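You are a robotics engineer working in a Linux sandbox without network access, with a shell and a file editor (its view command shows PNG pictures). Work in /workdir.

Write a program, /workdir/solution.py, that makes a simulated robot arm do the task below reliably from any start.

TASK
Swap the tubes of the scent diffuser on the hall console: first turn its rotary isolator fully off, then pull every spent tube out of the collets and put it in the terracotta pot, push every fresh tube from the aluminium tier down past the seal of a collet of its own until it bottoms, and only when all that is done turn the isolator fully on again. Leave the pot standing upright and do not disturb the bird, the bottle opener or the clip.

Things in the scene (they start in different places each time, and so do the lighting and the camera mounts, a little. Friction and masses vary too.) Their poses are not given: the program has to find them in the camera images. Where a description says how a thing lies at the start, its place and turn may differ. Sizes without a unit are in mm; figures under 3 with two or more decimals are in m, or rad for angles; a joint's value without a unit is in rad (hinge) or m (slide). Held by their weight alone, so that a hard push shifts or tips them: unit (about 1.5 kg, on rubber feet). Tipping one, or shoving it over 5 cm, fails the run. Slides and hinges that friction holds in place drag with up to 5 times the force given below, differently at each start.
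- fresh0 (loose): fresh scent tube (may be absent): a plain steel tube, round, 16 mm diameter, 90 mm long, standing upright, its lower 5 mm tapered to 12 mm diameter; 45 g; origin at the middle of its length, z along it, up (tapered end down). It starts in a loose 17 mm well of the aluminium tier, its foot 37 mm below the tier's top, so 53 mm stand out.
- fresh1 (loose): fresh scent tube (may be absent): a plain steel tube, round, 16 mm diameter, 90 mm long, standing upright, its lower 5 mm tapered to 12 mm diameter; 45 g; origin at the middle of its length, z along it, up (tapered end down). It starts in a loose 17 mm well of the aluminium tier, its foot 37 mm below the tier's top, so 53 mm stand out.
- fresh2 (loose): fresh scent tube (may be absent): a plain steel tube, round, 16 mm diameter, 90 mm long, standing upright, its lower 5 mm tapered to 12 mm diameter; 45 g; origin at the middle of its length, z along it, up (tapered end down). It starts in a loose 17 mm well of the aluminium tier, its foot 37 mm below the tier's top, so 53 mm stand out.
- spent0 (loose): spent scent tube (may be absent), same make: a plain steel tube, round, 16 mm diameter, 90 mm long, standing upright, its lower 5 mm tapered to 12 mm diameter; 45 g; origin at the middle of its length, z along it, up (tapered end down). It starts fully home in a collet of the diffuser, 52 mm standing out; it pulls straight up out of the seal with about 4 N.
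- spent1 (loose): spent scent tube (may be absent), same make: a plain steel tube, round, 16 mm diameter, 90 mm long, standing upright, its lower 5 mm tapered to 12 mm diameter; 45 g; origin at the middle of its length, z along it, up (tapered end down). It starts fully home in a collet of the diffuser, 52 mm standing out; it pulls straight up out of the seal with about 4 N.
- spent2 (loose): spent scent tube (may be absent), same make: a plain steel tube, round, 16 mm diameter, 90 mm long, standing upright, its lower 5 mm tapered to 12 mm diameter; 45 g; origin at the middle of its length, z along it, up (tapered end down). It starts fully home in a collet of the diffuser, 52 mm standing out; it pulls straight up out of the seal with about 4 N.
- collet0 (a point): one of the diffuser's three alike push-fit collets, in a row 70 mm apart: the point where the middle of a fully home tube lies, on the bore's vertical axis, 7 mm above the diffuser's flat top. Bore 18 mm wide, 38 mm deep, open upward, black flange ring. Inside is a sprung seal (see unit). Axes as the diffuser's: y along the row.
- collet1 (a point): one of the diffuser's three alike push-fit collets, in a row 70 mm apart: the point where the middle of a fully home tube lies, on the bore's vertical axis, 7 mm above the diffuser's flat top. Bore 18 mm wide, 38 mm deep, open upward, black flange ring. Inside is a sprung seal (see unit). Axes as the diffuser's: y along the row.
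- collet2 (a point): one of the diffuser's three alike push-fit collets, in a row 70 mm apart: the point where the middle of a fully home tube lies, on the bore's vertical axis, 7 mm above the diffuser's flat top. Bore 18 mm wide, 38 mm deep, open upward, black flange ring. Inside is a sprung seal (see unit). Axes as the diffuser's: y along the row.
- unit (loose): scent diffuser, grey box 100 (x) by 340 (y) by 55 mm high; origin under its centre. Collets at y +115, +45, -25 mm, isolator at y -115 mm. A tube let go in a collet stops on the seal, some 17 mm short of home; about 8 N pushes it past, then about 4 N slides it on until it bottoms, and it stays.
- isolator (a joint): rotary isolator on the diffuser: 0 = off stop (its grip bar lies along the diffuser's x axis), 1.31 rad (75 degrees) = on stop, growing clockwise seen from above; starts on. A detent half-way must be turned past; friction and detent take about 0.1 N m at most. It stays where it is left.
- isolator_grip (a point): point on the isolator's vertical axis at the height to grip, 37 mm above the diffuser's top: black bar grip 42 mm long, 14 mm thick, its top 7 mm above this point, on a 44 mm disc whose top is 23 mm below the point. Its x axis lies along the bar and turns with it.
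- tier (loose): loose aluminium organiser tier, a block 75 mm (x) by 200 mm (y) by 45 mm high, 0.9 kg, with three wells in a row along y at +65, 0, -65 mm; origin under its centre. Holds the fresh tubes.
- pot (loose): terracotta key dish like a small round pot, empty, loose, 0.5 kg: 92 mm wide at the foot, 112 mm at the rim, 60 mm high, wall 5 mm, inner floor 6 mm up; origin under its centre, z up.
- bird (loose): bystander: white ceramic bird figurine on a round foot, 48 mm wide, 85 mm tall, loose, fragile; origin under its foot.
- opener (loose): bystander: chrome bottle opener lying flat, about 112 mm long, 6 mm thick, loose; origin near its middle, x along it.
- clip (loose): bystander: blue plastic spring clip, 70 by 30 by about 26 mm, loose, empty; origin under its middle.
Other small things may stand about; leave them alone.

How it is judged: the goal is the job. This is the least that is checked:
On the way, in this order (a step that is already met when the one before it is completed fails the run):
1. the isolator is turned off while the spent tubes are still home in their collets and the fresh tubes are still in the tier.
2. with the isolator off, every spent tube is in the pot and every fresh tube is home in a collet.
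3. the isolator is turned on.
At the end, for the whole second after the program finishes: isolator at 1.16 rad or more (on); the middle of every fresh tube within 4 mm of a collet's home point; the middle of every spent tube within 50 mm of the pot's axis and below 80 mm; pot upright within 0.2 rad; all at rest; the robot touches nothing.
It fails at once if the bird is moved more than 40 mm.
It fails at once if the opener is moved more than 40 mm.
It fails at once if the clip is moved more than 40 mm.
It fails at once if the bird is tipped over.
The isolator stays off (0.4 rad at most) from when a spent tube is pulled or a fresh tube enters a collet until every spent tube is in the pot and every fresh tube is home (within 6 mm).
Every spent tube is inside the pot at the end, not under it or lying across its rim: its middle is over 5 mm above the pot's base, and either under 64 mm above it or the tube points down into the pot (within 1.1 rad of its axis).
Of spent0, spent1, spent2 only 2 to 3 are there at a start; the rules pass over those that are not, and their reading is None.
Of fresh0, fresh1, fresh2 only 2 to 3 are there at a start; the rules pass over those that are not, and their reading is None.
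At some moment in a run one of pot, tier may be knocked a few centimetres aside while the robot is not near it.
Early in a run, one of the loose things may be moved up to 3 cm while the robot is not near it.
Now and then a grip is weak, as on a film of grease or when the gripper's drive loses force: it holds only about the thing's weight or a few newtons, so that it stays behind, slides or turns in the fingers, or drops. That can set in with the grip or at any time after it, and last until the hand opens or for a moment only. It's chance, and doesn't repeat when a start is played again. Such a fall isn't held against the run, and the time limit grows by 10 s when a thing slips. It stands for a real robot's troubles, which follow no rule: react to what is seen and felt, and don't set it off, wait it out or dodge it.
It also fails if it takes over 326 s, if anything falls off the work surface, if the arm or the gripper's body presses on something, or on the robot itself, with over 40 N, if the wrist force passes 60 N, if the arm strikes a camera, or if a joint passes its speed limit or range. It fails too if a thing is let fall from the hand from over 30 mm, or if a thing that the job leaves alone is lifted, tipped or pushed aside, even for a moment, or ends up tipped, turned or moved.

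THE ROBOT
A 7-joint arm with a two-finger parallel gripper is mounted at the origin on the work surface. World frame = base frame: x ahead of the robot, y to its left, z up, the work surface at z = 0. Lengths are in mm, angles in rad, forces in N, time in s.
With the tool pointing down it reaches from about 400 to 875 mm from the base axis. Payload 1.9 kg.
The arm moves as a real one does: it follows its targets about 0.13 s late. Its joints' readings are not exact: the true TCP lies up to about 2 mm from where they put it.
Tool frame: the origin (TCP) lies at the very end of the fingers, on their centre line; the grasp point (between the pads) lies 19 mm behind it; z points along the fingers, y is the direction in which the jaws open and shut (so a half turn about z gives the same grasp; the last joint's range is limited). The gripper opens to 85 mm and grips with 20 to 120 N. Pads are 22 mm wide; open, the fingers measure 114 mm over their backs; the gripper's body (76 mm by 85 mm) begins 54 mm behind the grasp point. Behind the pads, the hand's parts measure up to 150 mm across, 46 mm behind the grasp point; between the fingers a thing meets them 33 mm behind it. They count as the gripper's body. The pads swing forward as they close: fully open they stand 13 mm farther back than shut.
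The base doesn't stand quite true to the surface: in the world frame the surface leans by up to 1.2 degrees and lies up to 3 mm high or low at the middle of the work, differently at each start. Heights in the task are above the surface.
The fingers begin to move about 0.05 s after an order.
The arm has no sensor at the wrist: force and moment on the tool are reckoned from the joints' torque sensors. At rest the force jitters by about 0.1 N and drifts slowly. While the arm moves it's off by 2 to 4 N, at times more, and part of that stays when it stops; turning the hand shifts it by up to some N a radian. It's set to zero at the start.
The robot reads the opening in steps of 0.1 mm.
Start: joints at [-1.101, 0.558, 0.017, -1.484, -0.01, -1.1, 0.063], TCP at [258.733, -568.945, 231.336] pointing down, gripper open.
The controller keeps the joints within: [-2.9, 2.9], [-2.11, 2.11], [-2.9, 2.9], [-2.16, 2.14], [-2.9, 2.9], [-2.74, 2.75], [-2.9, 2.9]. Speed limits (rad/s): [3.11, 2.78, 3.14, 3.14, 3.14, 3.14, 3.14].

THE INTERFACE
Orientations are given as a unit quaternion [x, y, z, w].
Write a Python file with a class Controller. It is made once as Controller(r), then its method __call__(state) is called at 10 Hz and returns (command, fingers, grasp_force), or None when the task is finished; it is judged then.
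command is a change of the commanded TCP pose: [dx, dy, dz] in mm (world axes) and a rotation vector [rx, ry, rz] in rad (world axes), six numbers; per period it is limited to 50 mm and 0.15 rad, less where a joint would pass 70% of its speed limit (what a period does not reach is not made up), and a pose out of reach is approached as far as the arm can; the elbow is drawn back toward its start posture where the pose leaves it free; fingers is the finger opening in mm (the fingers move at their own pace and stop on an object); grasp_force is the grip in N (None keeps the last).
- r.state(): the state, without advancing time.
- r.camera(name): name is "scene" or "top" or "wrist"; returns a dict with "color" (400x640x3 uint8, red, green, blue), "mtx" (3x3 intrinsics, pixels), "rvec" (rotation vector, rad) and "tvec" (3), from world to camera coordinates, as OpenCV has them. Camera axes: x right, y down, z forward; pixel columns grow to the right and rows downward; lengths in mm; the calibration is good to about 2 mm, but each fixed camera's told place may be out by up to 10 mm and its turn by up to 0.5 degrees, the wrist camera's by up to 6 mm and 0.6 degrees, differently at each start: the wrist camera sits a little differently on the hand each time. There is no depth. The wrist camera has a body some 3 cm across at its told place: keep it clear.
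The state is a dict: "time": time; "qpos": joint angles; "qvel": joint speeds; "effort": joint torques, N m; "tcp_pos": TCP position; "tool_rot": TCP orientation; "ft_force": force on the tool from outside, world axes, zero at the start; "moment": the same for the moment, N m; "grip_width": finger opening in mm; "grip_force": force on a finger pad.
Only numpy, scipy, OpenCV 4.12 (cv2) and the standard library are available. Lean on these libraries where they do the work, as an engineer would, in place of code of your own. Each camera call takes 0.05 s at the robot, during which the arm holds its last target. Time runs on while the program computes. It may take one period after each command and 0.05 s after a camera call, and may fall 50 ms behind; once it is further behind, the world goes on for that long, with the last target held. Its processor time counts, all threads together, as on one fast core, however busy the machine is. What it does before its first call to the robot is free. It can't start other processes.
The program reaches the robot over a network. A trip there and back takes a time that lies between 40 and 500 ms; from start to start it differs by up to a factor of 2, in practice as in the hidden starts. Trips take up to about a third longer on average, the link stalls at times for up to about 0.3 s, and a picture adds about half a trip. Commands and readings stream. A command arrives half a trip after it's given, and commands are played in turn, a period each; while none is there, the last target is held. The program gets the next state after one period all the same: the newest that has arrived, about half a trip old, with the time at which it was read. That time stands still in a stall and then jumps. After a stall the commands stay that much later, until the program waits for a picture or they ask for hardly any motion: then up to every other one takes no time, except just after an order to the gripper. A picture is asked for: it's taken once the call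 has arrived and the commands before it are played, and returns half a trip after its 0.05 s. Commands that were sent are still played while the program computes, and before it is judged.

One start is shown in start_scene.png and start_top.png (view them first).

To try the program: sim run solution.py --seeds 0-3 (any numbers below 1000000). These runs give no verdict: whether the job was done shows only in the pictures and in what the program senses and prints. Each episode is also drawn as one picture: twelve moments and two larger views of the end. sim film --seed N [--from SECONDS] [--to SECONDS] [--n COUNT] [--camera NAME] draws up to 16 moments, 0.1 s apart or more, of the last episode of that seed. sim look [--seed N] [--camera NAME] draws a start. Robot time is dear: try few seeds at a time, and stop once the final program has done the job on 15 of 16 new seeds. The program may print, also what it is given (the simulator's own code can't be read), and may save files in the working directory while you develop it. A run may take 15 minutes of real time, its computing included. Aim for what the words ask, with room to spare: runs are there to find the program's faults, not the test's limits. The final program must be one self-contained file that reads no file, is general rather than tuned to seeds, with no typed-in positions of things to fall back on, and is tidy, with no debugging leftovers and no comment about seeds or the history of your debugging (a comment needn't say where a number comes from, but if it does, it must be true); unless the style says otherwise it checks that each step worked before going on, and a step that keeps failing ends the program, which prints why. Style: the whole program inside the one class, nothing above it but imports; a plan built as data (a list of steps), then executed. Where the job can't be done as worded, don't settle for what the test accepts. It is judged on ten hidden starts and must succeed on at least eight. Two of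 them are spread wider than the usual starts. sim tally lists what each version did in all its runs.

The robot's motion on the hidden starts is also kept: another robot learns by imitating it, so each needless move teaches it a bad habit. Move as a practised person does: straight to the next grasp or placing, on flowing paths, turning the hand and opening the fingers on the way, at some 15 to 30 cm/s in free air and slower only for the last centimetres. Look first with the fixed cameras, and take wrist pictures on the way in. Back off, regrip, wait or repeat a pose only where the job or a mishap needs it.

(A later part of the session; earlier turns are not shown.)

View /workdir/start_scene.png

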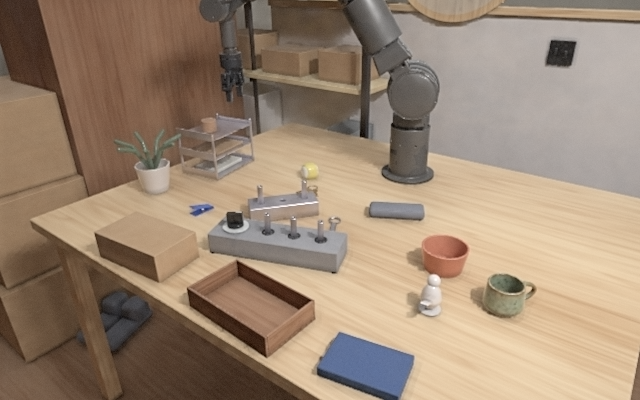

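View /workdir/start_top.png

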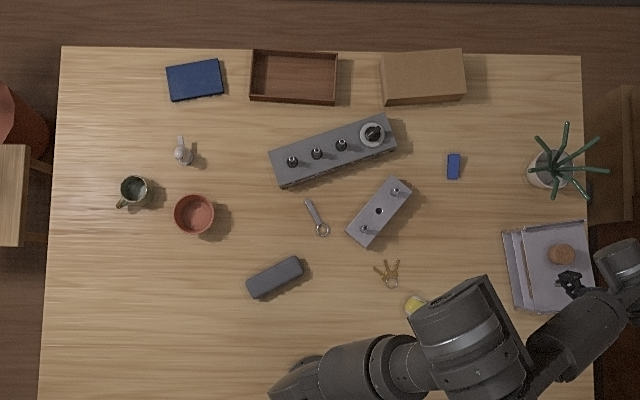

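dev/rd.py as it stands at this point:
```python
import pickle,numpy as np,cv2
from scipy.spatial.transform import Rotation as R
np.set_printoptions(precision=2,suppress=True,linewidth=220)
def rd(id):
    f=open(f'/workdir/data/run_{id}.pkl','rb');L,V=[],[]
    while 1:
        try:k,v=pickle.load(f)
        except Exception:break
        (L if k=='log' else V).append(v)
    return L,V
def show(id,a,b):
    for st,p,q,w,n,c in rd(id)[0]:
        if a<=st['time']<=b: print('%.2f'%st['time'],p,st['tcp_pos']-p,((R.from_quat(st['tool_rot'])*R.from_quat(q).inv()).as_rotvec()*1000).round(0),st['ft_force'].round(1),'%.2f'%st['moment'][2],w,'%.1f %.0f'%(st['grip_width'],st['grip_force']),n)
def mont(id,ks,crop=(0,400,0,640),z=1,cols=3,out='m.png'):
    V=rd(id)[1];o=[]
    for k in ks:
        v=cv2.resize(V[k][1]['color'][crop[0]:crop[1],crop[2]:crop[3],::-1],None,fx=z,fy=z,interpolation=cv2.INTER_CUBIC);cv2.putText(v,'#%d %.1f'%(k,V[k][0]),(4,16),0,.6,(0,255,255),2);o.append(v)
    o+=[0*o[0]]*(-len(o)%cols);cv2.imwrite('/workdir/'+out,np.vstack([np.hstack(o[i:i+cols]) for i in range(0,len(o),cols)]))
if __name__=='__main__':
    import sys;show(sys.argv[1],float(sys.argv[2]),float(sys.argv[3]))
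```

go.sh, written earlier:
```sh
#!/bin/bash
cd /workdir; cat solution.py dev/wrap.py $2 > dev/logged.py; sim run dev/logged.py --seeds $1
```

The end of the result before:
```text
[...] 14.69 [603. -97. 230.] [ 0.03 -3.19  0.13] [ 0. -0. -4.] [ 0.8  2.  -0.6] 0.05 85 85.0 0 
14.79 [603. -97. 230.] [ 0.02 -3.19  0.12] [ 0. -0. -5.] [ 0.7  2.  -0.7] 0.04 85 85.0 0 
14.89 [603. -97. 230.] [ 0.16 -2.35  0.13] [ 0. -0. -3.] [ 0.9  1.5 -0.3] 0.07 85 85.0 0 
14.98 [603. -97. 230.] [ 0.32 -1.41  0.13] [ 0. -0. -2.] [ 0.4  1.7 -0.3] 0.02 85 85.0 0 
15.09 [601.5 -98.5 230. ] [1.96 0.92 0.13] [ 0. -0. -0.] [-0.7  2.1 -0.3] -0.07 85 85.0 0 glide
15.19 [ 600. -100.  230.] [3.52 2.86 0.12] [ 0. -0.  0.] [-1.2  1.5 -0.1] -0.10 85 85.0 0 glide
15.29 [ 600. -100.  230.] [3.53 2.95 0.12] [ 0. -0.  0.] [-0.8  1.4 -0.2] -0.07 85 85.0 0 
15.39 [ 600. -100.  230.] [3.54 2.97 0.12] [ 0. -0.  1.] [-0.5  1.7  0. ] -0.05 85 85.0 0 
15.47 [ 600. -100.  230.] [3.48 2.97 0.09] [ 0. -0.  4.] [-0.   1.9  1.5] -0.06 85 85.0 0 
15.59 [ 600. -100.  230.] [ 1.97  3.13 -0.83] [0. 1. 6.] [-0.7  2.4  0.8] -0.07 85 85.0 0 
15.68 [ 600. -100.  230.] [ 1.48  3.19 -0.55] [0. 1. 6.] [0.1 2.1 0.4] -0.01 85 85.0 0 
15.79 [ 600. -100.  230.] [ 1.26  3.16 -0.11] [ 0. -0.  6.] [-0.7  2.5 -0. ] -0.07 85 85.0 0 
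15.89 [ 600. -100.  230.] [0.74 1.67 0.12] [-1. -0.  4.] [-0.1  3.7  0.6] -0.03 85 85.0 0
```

```bash
cd /workdir; cat > dev/kin.py <<'E'
import sys;sys.path.insert(0,'dev')
from rd import *
from scipy.optimize import least_squares
S=[l[0] for id in(331101,983713) for l in pickle.load(open(f'data/fly_{id}.pkl','rb'))[0]][::4]
Q=np.array([s['qpos'] for s in S]);P=np.array([s['tcp_pos'] for s in S]);Ro=R.from_quat([s['tool_rot'] for s in S])
import itertools
def fk(Q,ax,off):
    r=R.identity(len(Q));p=np.zeros((len(Q),3))
    for j in range(7):
        p=p+r.apply(off[j]);r=r*R.from_rotvec(np.outer(Q[:,j],ax[j]))
    return p+r.apply(off[7]),r
best=[]
for sg in itertools.product((1,-1),repeat=7):
    ax=np.array([[0,0,1],[0,1,0]]*4)[:7]*np.array(sg)[:,None]
    r=fk(Q,ax,np.zeros((8,3)))[1];d=r.inv()*Ro;best.append((np.mean((d*d[0].inv()).magnitude()),sg,d[0].as_rotvec()))
best.sort(key=lambda b:b[0]);print(best[:4])
for b in best[:2]:
  ax=np.array([[0,0,1],[0,1,0]]*4)[:7]*np.array(b[1])[:,None]
  def off(x):
    o=np.zeros((8,3));o[1]=x[:3];o[2,:2]=x[3:5];o[3]=x[5],0,x[6];o[4,:2]=x[7:9];o[5]=x[9],0,x[10];o[6,:2]=x[11:13];o[7,2]=x[13];return o
  s=least_squares(lambda x:np.r_[(fk(Q,ax,off(x))[0]-P).ravel(),1e-4*x],np.zeros(14));print(off(s.x),abs(s.fun).max())
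log=pickle.load(open('data/fly_983713.pkl','rb'))[0]
np.set_printoptions(precision=3)
for st,p,q in log[44:72]: print('%.2f'%st['time'],st['qpos'],st['qvel'],st['tcp_pos']-p)
E
python3 dev/kin.py
```

```text
[(np.float64(2.3168152577214373e-16), (1, 1, 1, -1, 1, -1, 1), array([-0.  , -0.  ,  3.14])), (np.float64(0.011254805120003531), (1, -1, 1, 1, 1, 1, 1), array([0.01, 0.  , 3.14])), (np.float64(0.2594542387023271), (1, 1, 1, -1, -1, -1, 1), array([-0.  , -0.03,  3.13])), (np.float64(0.2610226083362295), (1, -1, 1, 1, -1, 1, 1), array([0.01, 0.03, 3.13]))]
[[  0.     0.     0.  ]
 [  0.    45.   301.42]
 [ -0.    45.     0.  ]
 [  0.     0.   509.82]
 [ -0.   -69.8    0.  ]
 [  0.     0.   395.69]
 [ -0.   -54.02   0.  ]
 [  0.     0.   322.42]] 0.05098199953633616
[[   0.      0.      0.  ]
 [ 649.46   64.91   23.96]
 [-545.34  -10.99    0.  ]
 [  77.64    0.   -193.38]
 [  57.31   64.47    0.  ]
 [ 298.75    0.    128.21]
 [-540.24 -153.91    0.  ]
 [   0.      0.   -354.38]] 17.704587827664056
5.38 [-0.163  0.619  0.036 -1.61  -0.028 -0.912  1.017] [ 0.     0.001 -0.    -0.001  0.     0.001 -0.042] [-0.004 -0.359  0.881]
5.50 [-0.163  0.619  0.036 -1.61  -0.028 -0.912  1.006] [ 0.     0.    -0.     0.001  0.001  0.    -0.151] [-0.003 -0.363  0.875]
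5.59 [-0.163  0.619  0.036 -1.61  -0.028 -0.912  0.986] [-0.002  0.     0.01  -0.025 -0.001  0.019 -0.277] [-0.135 -0.343  0.76 ]
5.70 [-0.167  0.619  0.043 -1.614 -0.029 -0.911  0.947] [-0.057 -0.01   0.113 -0.034 -0.048  0.005 -0.418] [-0.871  2.112 -0.738]
5.80 [-0.174  0.617  0.056 -1.618 -0.038 -0.91   0.897] [-0.089 -0.027  0.14  -0.038 -0.1    0.008 -0.544] [-0.791  2.727 -1.039]
5.89 [-0.183  0.614  0.07  -1.621 -0.048 -0.91   0.841] [-0.111 -0.032  0.165 -0.046 -0.118  0.008 -0.649] [-0.761  2.738 -0.951]
6.00 [-0.196  0.611  0.089 -1.627 -0.061 -0.909  0.763] [-0.127 -0.033  0.19  -0.053 -0.133  0.008 -0.751] [-0.791  2.692 -0.891]
6.10 [-0.209  0.607  0.109 -1.632 -0.075 -0.908  0.681] [-0.138 -0.034  0.205 -0.057 -0.141  0.006 -0.827] [-0.827  2.695 -0.908]
6.20 [-0.223  0.604  0.13  -1.638 -0.089 -0.907  0.593] [-0.144 -0.034  0.213 -0.059 -0.146  0.007 -0.882] [-0.863  2.714 -0.929]
6.29 [-0.237  0.601  0.149 -1.644 -0.103 -0.907  0.508] [-0.145 -0.033  0.214 -0.06  -0.145  0.004 -0.91 ] [-0.893  2.71  -0.944]
6.39 [-0.251  0.598  0.171 -1.65  -0.117 -0.907  0.413] [-0.142 -0.03   0.209 -0.057 -0.14   0.002 -0.92 ] [-0.929  2.708 -0.952]
6.49 [-0.265  0.595  0.191 -1.655 -0.13  -0.906  0.319] [-0.134 -0.026  0.196 -0.053 -0.129  0.002 -0.904] [-0.967  2.719 -0.967]
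6.59 [-0.277  0.592  0.209 -1.66  -0.142 -0.906  0.231] [-0.113 -0.021  0.164 -0.046 -0.108  0.    -0.822] [-0.977  2.753 -0.977]
6.69 [-0.288  0.591  0.225 -1.664 -0.152 -0.906  0.147] [-0.101 -0.018  0.147 -0.04  -0.095 -0.001 -0.793] [-0.996  2.702 -0.996]
6.79 [-0.298  0.589  0.238 -1.668 -0.161 -0.906  0.068] [-0.081 -0.014  0.12  -0.033 -0.076  0.    -0.722] [-0.974  2.746 -1.013]
6.89 [-0.305  0.588  0.248 -1.671 -0.167 -0.906 -0.002] [-0.058 -0.009  0.084 -0.022 -0.053 -0.001 -0.624] [-0.943  2.781 -1.024]
6.99 [-0.309  0.587  0.255 -1.672 -0.171 -0.906 -0.06 ] [-0.03  -0.005  0.044 -0.011 -0.027 -0.    -0.507] [-0.913  2.788 -1.02 ]
7.10 [-0.311  0.587  0.257 -1.673 -0.173 -0.906 -0.11 ] [ 0.     0.    -0.001  0.    -0.001  0.    -0.367] [-0.899  2.809 -1.028]
7.19 [-0.311  0.587  0.257 -1.673 -0.173 -0.906 -0.139] [-0.001  0.     0.     0.    -0.    -0.001 -0.238] [-0.886  2.798 -1.019]
7.30 [-0.311  0.587  0.257 -1.673 -0.173 -0.906 -0.158] [ 0.003  0.    -0.026 -0.    -0.     0.001 -0.116] [-0.945  2.679 -1.022]
7.38 [-0.309  0.587  0.251 -1.673 -0.173 -0.906 -0.166] [ 0.045 -0.001 -0.107 -0.001  0.001  0.    -0.073] [-0.831 -5.407 -0.29 ]
7.67 [-0.293  0.587  0.227 -1.667 -0.161 -0.906 -0.179] [ 0.018 -0.001 -0.011  0.028  0.019 -0.001 -0.009] [  2.176 -23.195   3.296]
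7.78 [-0.29   0.587  0.225 -1.666 -0.158 -0.906 -0.179] [ 0.07   0.001 -0.046  0.001  0.043  0.001  0.   ] [  6.744 -43.984   6.118]
7.88 [-0.278  0.587  0.218 -1.666 -0.153 -0.902 -0.175] [ 0.203 -0.001 -0.1    0.001  0.062  0.084  0.126] [ 12.015 -61.661   8.548]
7.98 [-0.25   0.585  0.208 -1.672 -0.147 -0.891 -0.157] [ 0.313 -0.036 -0.089 -0.162  0.062  0.111  0.214] [ 15.864 -64.35    9.127]
8.08 [-0.213  0.58   0.198 -1.691 -0.14  -0.878 -0.131] [ 0.407 -0.06  -0.097 -0.189  0.065  0.139  0.28 ] [ 12.717 -50.718   7.043]
8.19 [-0.168  0.574  0.188 -1.71  -0.133 -0.864 -0.1  ] [ 0.396 -0.048 -0.091 -0.151  0.062  0.118  0.26 ] [ 10.018 -33.588   4.921]
8.48 [-0.11   0.569  0.169 -1.732 -0.121 -0.848 -0.064] [ 0.001 -0.002 -0.012 -0.018  0.006  0.008  0.017] [  5.953 -23.514   1.313]
```

```bash
cd /workdir; cat > dev/jfit.py <<'E'
import sys;sys.path.insert(0,'dev')
from rd import *
from scipy.optimize import least_squares
L,_=rd(254301);L=[l for l in L if 7.5<l[0]['time']<13.05]
t=np.array([l[0]['time'] for l in L]);Q=np.array([l[0]['qpos'] for l in L]);z=np.array([l[1][2] for l in L])
ax=np.array([[0,0,1],[0,1,0],[0,0,1],[0,-1,0],[0,0,1],[0,-1,0],[0,0,1]]);off=np.array([[0,0,0],[0,45,301.42],[0,45,0],[0,0,509.82],[0,-69.8,0],[0,0,395.69],[0,-54.02,0],[0,0,322.42]])
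def jac(q):
    r=R.identity();p=np.zeros(3);A=[];O=[]
    for j in range(7):
        p=p+r.apply(off[j]);A.append(r.apply(ax[j]));O.append(p);r=r*R.from_rotvec(q[j]*ax[j])
    p=p+r.apply(off[7]);return np.r_[np.cross(A,p-np.array(O)).T,np.array(A).T],p,r
q=Q[0].copy();r0=R.from_quat(L[0][2]);U=[]
for l in L:
    for i in range(4):
        J,p,r=jac(q);q=q+np.linalg.pinv(J)@np.r_[l[1]-p,(r0*r.inv()).as_rotvec()]
    U.append(q.copy())
U=np.array(U)*1000;Q=Q*1000;print(np.linalg.pinv(J)[:,2]*1000)
tc=t[0]+0.1*np.arange(len(t))
T=np.arange(t[0],t[-1]+.02,.005)
def sim(x,j,k):
    D=np.interp(T,[9,9.1,10.5,10.6],[x[0],x[1],x[1],x[2]]);u=np.interp(T-D,tc,U[:,j]);d,tau,tb=x[4+3*k:7+3*k]
    q=Q[0,j];f=u[0];I=-d*np.sign(U[5,j]-U[0,j]);o=[]
    for a in u:
        f+=(a-f)*.005/x[3];e=f-q;I+=e*.005/tau;s=e+I;q+=np.sign(s)*max(abs(s)-d,0)*.005/tb;o.append(q)
    return np.interp(t,T,o)
s=least_squares(lambda x:np.concatenate([sim(x,j,k)-Q[:,j] for k,j in enumerate((1,3,5))]),[.25,.25,.2,.1]+[4,.2,.05]*3,bounds=([0,0,0,.006]+[0,.02,.006]*3,50),loss='soft_l1')
np.set_printoptions(precision=3);print(s.x);print(s.fun.reshape(3,-1).round(1))
E
python3 dev/jfit.py
```

```text
[ 0.12 -0.9  -0.38  1.2  -0.61 -1.95  0.54]
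[ 0.002  1.141  0.     0.006  3.967  0.159  0.026  3.971 12.595 23.688  3.91   0.065  2.467]
[[  39.7  224.3  225.   225.   225.1  227.6  226.2  223.9  222.1  219.2  213.1  206.9  201.3  198.3  198.   192.8  175.1  175.2  183.3  190.7  195.9  197.1  208.7  216.9  222.5  228.   233.1  238.5  239.9  232.5  199.1
   197.2  203.6  219.6  235.2  244.3  243.8  237.2  222.3  209.5  195.6  190.6  190.3  190.3  190.3  187.4  176.6  161.5  149.2  141.3  144.8  155.7  168.   180.4  190.5]
 [   0.     0.2    0.5    0.7    1.3    1.8    3.8   12.7   22.2   29.9   37.5   44.    49.3   51.9   52.6   53.    53.6   54.2   54.8   55.4   55.9   56.    44.    36.7   30.8   24.3   18.3   12.2    8.2    7.7    8.2
     8.7    9.2    9.8   10.3   15.1   31.8   48.7   67.    78.3   89.3   93.3   94.2   94.6   95.    95.4   95.8   96.3   96.7   95.9   83.4   65.4   51.2   37.6   26.1]
 [  -0.2   -6.7  -18.5  -32.   -46.4  -66.2  -91.  -110.4 -127.2 -139.3 -146.7 -149.  -145.5 -134.3 -118.3 -102.7  -89.5  -79.6  -72.4  -68.7  -61.1  -57.8  -39.2  -32.6  -26.8  -21.5  -17.   -13.3  -14.5  -20.8  -30.5
   -46.1  -60.4  -74.8  -88.  -115.2 -137.5 -155.  -167.9 -169.8 -157.7 -133.6 -102.8  -71.8  -43.9  -21.2   -5.8    0.3   -1.3    3.3    2.    -8.7  -25.3  -48.3  -83. ]]
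```

```bash
cd /workdir; sed -i 's/r0=R.from_quat(L\[0\]\[2\])/r0=R.from_quat(L[0][2])*R.from_euler("z",np.pi)/' dev/jfit.py; python3 dev/jfit.py
```

```text
[-0.1  -0.96  0.15  1.22 -0.   -2.18  0.  ]
[ 0.317  0.357  0.265  0.006  1.256  0.651  0.121  5.054 50.     0.017  1.296 49.983  0.056]
[[  0.   -0.    0.    0.    0.3   0.9  -1.1  -3.1  -4.1  -3.8  -3.1  -2.6  -2.3  -1.8  -0.7  -0.4  -0.4  -0.4  -0.4  -0.6  -3.   -3.7  -2.7  -1.9  -3.1  -4.3  -5.2  -5.9  -6.9  -8.3  -8.9  -9.   -8.9  -9.   -7.6  -7.8
  -10.9 -13.8 -14.2 -12.7  -9.3  -5.3  -1.6  -0.4  -0.4  -0.4  -0.5  -1.3  -3.9  -5.   -2.2   0.4  -0.3  -2.8  -6.3]
 [  0.   -0.4  -0.9  -1.3  -1.3  -1.4  -5.2  -2.7   0.    1.2   1.8   2.    3.2   4.6   4.7   4.7   4.7   4.7   4.7   4.6   4.6   4.6  -1.9  -3.1  -3.3  -4.   -4.4  -5.4  -7.4  -8.4  -8.6  -8.8  -8.9  -9.   -9.  -14.2
  -11.9  -8.8  -6.8  -5.7  -3.   -1.3  -0.8  -0.8  -0.8  -0.8  -0.9  -0.9  -0.9   2.1   0.8  -2.5  -3.7  -4.7  -7.1]
 [ -0.   -0.1  -0.1  -0.1   1.3   3.5   1.8   1.2   0.7   0.3   0.1  -0.   -0.3  -1.1  -1.5  -1.6  -1.6  -1.6  -1.6  -1.7  -0.8   0.1   2.3   0.4  -0.1  -0.1   0.    0.    0.3   0.9   1.2   1.3   1.3   1.3   3.8   0.8
    0.7   0.4   0.    0.4   0.8   0.5  -0.1  -0.3  -0.3  -0.3  -0.3  -0.3  -2.7   0.4   0.7   0.9   1.3   0.9   0.5]]
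```

```bash
cd /workdir; cat > dev/t_track.py <<'E'
_B2=Controller
class Controller(_B2):
    def run(s):
        s.survey()
        p=np.array([450,-300,230.]); yield from s.glide((p,280,s.down(0)))
        rad=np.r_[p[:2],0]/np.linalg.norm(p[:2]); tan=np.cross([0,0,1],rad)
        for D,up,hold in ((0,1.5,0),(.004,0,2),(.006,0,2),(.004,1,2)):
            yield from s.glide((p-[0,0,50],100)); yield np.zeros(6)
            pulse=np.r_[rad*322*D,-tan*D]
            yield pulse+s.command(s.pos+[0,0,up],s.rot)
            for i in range(4): yield np.zeros(6)
            for k,c in enumerate(s.glide((p,100))): yield c-pulse*(k in(hold,hold+1))/2
            for i in range(2): yield np.zeros(6)
E
dev/go.sh 2 dev/t_track.py | tee out.txt; python3 dev/rd.py $(grep -oP 'id \K\d+' out.txt) 2.3 30 | cut -c1-100
```

```text
seed 2: ran (12.47 s)
  peaks (forces smoothed over 0.04 s; joint_speed as a share of its limit): {'wrist_N': 1.03, 'joint_speed': 0.11}
  printed:
    id 254301
    0.0 #1 fit None 1.0 [ 4.15 -0.41 -0.32  0.  ] [ 4.1 -0.4 -0.3] [ 0.4 -1.5 -4.3  0.   0. ] 0.0
seed 2 drawn, picture: /workdir/pics/film_29_2.png
1 run
2.39 [ 450.   -300.    218.73] [-3.5  -5.19 11.49] [  0.  -1. -23.] [ 0.2 -0.7  0.3] 0.02 85 85.0 0 
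2.49 [ 450.   -300.    209.58] [ 0.55  0.32 20.65] [-0. -2. -1.] [-0.6  0.8 -2.3] -0.07 85 85.0 0 gl
2.59 [ 450.   -300.    200.42] [ 2.81  0.68 29.48] [-5. -6.  7.] [-0.7  1.6 -0.2] -0.11 85 85.0 0 gl
2.69 [ 450.   -300.    191.27] [ 1.49 -1.27 32.31] [-8. -5.  5.] [0.1 0.8 3.1] 0.01 85 85.0 0 glide
2.79 [ 450.   -300.    183.11] [ 0.11 -1.99 29.92] [-7. -1.  5.] [0.6 1.1 2.4] 0.05 85 85.0 0 glide
2.88 [ 450. -300.  180.] [-0.05 -1.22 24.01] [-3.  0.  3.] [-0.6  1.5 -0.1] -0.05 85 85.0 0 glide
2.99 [ 450. -300.  180.] [-0.09 -0.71 12.76] [-1.  1.  2.] [0.8 0.8 0.1] 0.06 85 85.0 0 
3.09 [ 450.  -300.   181.5] [-0.25 -0.41  3.26] [-0.  1.  1.] [0.1 0.2 0.9] 0.00 85 85.0 0 
3.17 [ 450.  -300.   181.5] [-0.39 -0.2  -0.64] [0. 2. 1.] [0.9 0.7 1.4] 0.07 85 85.0 0 
3.28 [ 450.  -300.   181.5] [-0.67  0.05 -1.86] [1. 2. 1.] [1.1 0.4 1.8] 0.07 85 85.0 0 
3.38 [ 450.  -300.   181.5] [-1.33  0.54 -1.8 ] [1. 2. 1.] [2.2 0.3 1.8] 0.17 85 85.0 0 
3.49 [ 450.  -300.   181.5] [-2.05  0.98 -1.74] [1. 2. 0.] [ 2.1 -0.3  1.7] 0.16 85 85.0 0 
3.59 [ 450.   -300.    184.47] [-2.7   1.37 -4.64] [2. 3. 0.] [ 2.7 -0.5  2.1] 0.21 85 85.0 0 
3.69 [ 450.   -300.    192.34] [ -1.47   0.64 -11.62] [0. 0. 0.] [1.2 0.2 1. ] 0.09 85 85.0 0 
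3.78 [ 450.   -300.    201.28] [ -0.75   0.24 -19.99] [ 0. -0.  0.] [-0.   1.   0.7] 0.00 85 85.0 0 
3.89 [ 450.   -300.    210.22] [ -0.86   0.29 -27.14] [2. 2. 0.] [0.1 1.1 0.2] 0.00 85 85.0 0 
3.99 [ 450.   -300.    219.16] [ -1.11   0.47 -31.8 ] [ 4.  6. -0.] [ 0.4  1.3 -1.4] 0.02 85 85.0 0 
4.09 [ 450.   -300.    227.03] [ -0.64   0.16 -30.28] [ 3.  5. -0.] [ 1.1  1.1 -0.6] 0.07 85 85.0 0 
4.19 [ 450. -300.  230.] [ -0.12  -0.19 -22.3 ] [ 1.  1. -0.] [-1.1  1.6 -0.2] -0.09 85 85.0 0 
4.29 [ 450. -300.  230.] [  0.09  -0.33 -12.36] [-0. -0. -0.] [ 0.7  1.7 -1.3] 0.04 85 85.0 0 
4.38 [ 450. -300.  230.] [ 0.24 -0.4  -5.52] [-1. -1. -0.] [ 2.3  1.3 -0.2] 0.16 85 85.0 0 
4.48 [ 450.   -300.    226.89] [ 0.39 -0.46  2.59] [-1. -2. -0.] [ 1.9  2.6 -0.6] 0.13 85 85.0 0 gli
4.59 [ 450.   -300.    218.73] [ 0.17 -0.34 11.75] [-1. -1. -0.] [1.2 3.1 0.2] 0.07 85 85.0 0 glide
4.69 [ 450.   -300.    209.58] [-0.04 -0.23 21.19] [-1. -2. -0.] [1.3 2.4 0.3] 0.08 85 85.0 0 glide
4.73 [ 450.   -300.    200.42] [-0.21 -0.15 30.4 ] [-1. -1. -0.] [2.  2.6 0.2] 0.13 85 85.0 0 glide
4.73 [ 450.   -300.    191.27] [-0.21 -0.15 39.55] [-1. -1. -0.] [2.  2.6 0.2] 0.13 85 85.0 0 glide
4.98 [ 450.   -300.    183.11] [ 3.28 -2.17 33.47] [-4. -7. -0.] [1.  1.6 0.8] 0.07 85 85.0 0 glide
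5.09 [ 450. -300.  180.] [ 1.74 -1.19 27.75] [-1. -3. -0.] [0.9 0.9 0.7] 0.06 85 85.0 0 glide
5.19 [ 450. -300.  180.] [ 1.23 -0.92 19.19] [-1. -3. -0.] [-0.1  1.2  2.4] -0.02 85 85.0 0 
5.28 [ 450. -300.  180.] [ 0.64 -0.62 10.65] [-1. -1. -0.] [-0.6  1.6  1.3] -0.05 85 85.0 0 
5.39 [ 450. -300.  180.] [-0.02 -0.22  2.64] [ 1.  1. -0.] [-1.7  1.7  1.6] -0.14 85 85.0 0 
5.49 [ 450. -300.  180.] [-0.16 -0.12 -0.15] [ 1.  1. -0.] [-1.3  1.7  1.9] -0.11 85 85.0 0 
5.58 [ 450. -300.  180.] [ 0.28 -0.42 -0.19] [-0. -1. -0.] [-1.7  2.1  1.9] -0.14 85 85.0 0 
5.68 [ 450. -300.  180.] [ 0.57 -0.65 -0.09] [-2. -3. -0.] [-1.3  1.8  1.9] -0.11 85 85.0 0 
5.78 [ 450.   -300.    183.11] [ 0.42 -0.57 -3.11] [-2. -3. -0.] [-1.1  1.8  2.3] -0.10 85 85.0 0 
5.89 [ 450.   -300.    191.27] [  0.13  -0.4  -11.27] [-2. -3. -0.] [-1.1  1.7  2.3] -0.09 85 85.0 0
5.99 [ 450.   -300.    200.42] [ -0.23  -0.19 -20.95] [-1. -2. -0.] [-1.1  1.9  2.3] -0.10 85 85.0 0
6.08 [ 450.   -300.    209.58] [ -0.49  -0.05 -30.21] [-1. -1. -0.] [-0.6  2.3  1.9] -0.07 85 85.0 0
6.18 [ 450.   -300.    218.73] [ -1.86   0.78 -38.33] [ 2.  4. -0.] [ 0.1  2.1 -0.6] 0.02 85 85.0 0 
6.28 [ 450.   -300.    226.89] [ -1.34   0.48 -39.03] [ 3.  5. -0.] [ 0.6 -0.  -2.9] 0.04 85 85.0 0 
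6.38 [ 450. -300.  230.] [ -0.53   0.02 -30.74] [ 1.  2. -0.] [-0.3  1.1 -2.1] -0.03 85 85.0 0 
6.49 [ 450. -300.  230.] [ -0.2   -0.16 -18.72] [ 0.  0. -0.] [-1.5  0.2 -3.2] -0.12 85 85.0 0 
6.58 [ 450. -300.  230.] [-0.01 -0.24 -9.96] [-0. -1. -0.] [-0.5  1.5 -1.8] -0.05 85 85.0 0 
6.69 [ 450.   -300.    226.89] [ 0.28 -0.41  0.66] [-1. -2. -0.] [ 0.1  0.9 -2.1] 0.00 85 85.0 0 gli
6.79 [ 450.   -300.    218.73] [ 0.27 -0.4  11.35] [-1. -2. -0.] [ 1.5  1.2 -2.4] 0.10 85 85.0 0 gli
6.89 [ 450.   -300.    209.58] [ 0.06 -0.26 20.8 ] [-1. -1. -0.] [ 1.7  1.5 -2. ] 0.12 85 85.0 0 gli
6.99 [ 450.   -300.    200.42] [-0.1  -0.17 30.03] [-1. -1. -0.] [ 1.4  1.5 -1.8] 0.09 85 85.0 0 gli
7.08 [ 450.   -300.    191.27] [ 1.7  -1.24 38.28] [-3. -6. -0.] [-0.9  1.  -1.1] -0.06 85 85.0 0 gl
7.19 [ 450.   -300.    183.11] [ 4.36 -2.76 39.02] [ -6. -11.   0.] [-1.4  2.1  2.9] -0.16 85 85.0 0
7.29 [ 450. -300.  180.] [ 2.36 -1.55 30.07] [-3. -5. -0.] [-0.7  0.7  1.2] -0.04 85 85.0 0 glide
7.39 [ 450. -300.  180.] [ 1.21 -0.91 19.08] [-1. -2. -0.] [0.8 2.8 0.3] 0.05 85 85.0 0 
7.48 [ 450. -300.  180.] [ 0.69 -0.62 10.38] [-0. -1. -0.] [-1.5  2.   0.1] -0.13 85 85.0 0 
7.58 [ 450. -300.  180.] [ 0.14 -0.29  3.16] [ 0.  1. -0.] [-0.7  1.1  1.3] -0.06 85 85.0 0 
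7.68 [ 450. -300.  180.] [-0.07 -0.18  0.13] [ 1.  1. -0.] [-0.6  0.5  0.2] -0.05 85 85.0 0 
7.79 [ 450. -300.  180.] [ 0.75 -0.74 -0.01] [-1. -2. -0.] [-0.8  1.8 -0.5] -0.08 85 85.0 0 
7.89 [ 450. -300.  180.] [ 1.42 -1.2   0.07] [-3. -5. -0.] [-0.9  1.5 -0.3] -0.09 85 85.0 0 
7.99 [ 450.   -300.    183.11] [ 1.48 -1.22 -2.99] [-3. -5. -0.] [-1.   1.2 -0.2] -0.08 85 85.0 0 
8.09 [ 450.   -300.    191.27] [  1.39  -1.18 -11.1 ] [-3. -5. -0.] [-0.9  1.5  0.1] -0.07 85 85.0 0
8.19 [ 450.   -300.    200.42] [  1.29  -1.11 -20.21] [-3. -5. -0.] [-0.8  1.4 -0.2] -0.07 85 85.0 0
8.28 [ 450.   -300.    209.58] [  1.18  -1.08 -29.33] [-3. -5. -0.] [-0.9  1.3 -0.1] -0.09 85 85.0 0
8.38 [ 450.   -300.    218.73] [ -1.19   0.28 -38.2 ] [ 0.  2. -0.] [ 1.   1.2 -0. ] 0.07 85 85.0 0 
8.48 [ 450.   -300.    226.89] [ -2.62   1.16 -39.97] [ 4.  7. -0.] [ 1.2  0.7 -1.5] 0.10 85 85.0 0 
8.59 [ 450. -300.  230.] [ -1.13   0.41 -30.26] [ 2.  3. -0.] [ 0.1  0.8 -2.7] -0.01 85 85.0 0 
8.69 [ 450. -300.  230.] [ -0.55   0.19 -19.  ] [ 1.  0. -0.] [-0.5  1.  -1.9] -0.05 85 85.0 0 
8.79 [ 450. -300.  230.] [-0.2   0.09 -9.44] [ 0. -1.  0.] [ 1.4 -0.6 -2.2] 0.11 85 85.0 0 
8.89 [ 450.   -300.    226.89] [ 0.22 -0.1   0.52] [-0. -2.  0.] [ 1.3  1.6 -1.4] 0.09 85 85.0 0 gli
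8.99 [ 450.   -300.    218.73] [ 0.24 -0.18 11.25] [-0. -2.  0.] [ 1.3  2.  -1.8] 0.09 85 85.0 0 gli
9.08 [ 450.   -300.    209.58] [ 0.01 -0.16 20.64] [-0. -1. -0.] [ 1.   2.  -2.2] 0.06 85 85.0 0 gli
9.18 [ 450.   -300.    200.42] [-0.09 -0.22 29.86] [-0. -1. -0.] [ 0.9  1.5 -2.2] 0.05 85 85.0 0 gli
9.28 [ 450.   -300.    191.27] [ 1.74 -1.52 38.34] [-4. -6. -0.] [ 0.3  1.3 -0.6] 0.02 85 85.0 0 gli
9.39 [ 450.   -300.    183.11] [ 4.12 -3.05 39.17] [ -7. -11.   1.] [-0.6  0.5  1.1] -0.07 85 85.0 0
9.49 [ 450. -300.  180.] [ 2.3  -1.55 30.17] [-3. -5. -0.] [-0.8  0.3  1.7] -0.05 85 85.0 0 glide
9.59 [ 450. -300.  180.] [ 1.16 -0.92 19.12] [-1. -2. -0.] [-0.4  1.9  1.9] -0.04 85 85.0 0 
9.62 [ 450. -300.  181.] [ 1.   -0.83 15.6 ] [-1. -1. -0.] [-0.6  2.   2.4] -0.06 85 85.0 0 
9.78 [ 450. -300.  181.] [ 0.1  -0.31  2.16] [ 0.  1. -0.] [-0.6  2.   1.3] -0.05 85 85.0 0 
9.89 [ 450. -300.  181.] [-0.1  -0.21 -0.94] [ 1.  1. -0.] [-0.6  1.4 -0.3] -0.06 85 85.0 0 
9.99 [ 450. -300.  181.] [ 0.2  -0.4  -1.03] [-0. -0. -0.] [-0.4  1.  -0.1] -0.04 85 85.0 0 
10.09 [ 450. -300.  181.] [ 0.47 -0.62 -0.99] [-1. -1. -0.] [-0.4  1.4 -0.4] -0.05 85 85.0 0 
10.18 [ 450.   -300.    184.02] [ 0.51 -0.63 -3.99] [-1. -2. -0.] [-0.5  1.2 -0.5] -0.05 85 85.0 0 
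10.28 [ 450.   -300.    191.98] [  0.47  -0.58 -11.91] [-1. -2. -0.] [-0.4  1.3 -0.7] -0.04 85 85.0 
10.39 [ 450.   -300.    200.99] [  0.36  -0.59 -20.88] [-1. -2. -0.] [-0.4  1.2 -0.6] -0.03 85 85.0 
10.49 [ 450.   -300.    210.01] [ -0.53  -0.06 -29.12] [-0.  0. -0.] [-0.6 -0.3 -2.2] -0.07 85 85.0 
10.58 [ 450.   -300.    219.02] [ -2.86   1.43 -32.97] [ 3.  6. -0.] [ 0.   0.7 -2.4] 0.02 85 85.0 0
10.69 [ 450.   -300.    226.98] [ -1.24   0.73 -29.04] [2. 1. 0.] [ 1.5  2.2 -1.5] 0.09 85 85.0 0 
10.78 [ 450. -300.  230.] [ -0.48   0.57 -22.18] [ 1. -1.  0.] [-0.3  1.1 -2.3] -0.03 85 85.0 0 
10.88 [ 450. -300.  230.] [ -0.06   0.59 -12.71] [ 2. -2.  1.] [-0.9  0.4 -3. ] -0.07 85 85.0 0 
10.98 [ 450. -300.  230.] [ 0.37  0.57 -4.85] [ 2. -3. -1.] [ 0.4 -0.1 -1.3] 0.03 85 85.0 0 
11.09 [ 450. -300.  230.] [ 0.69  0.58 -0.49] [ 2. -3. -1.] [ 0.7  0.7 -1.1] 0.05 85 85.0 0
```

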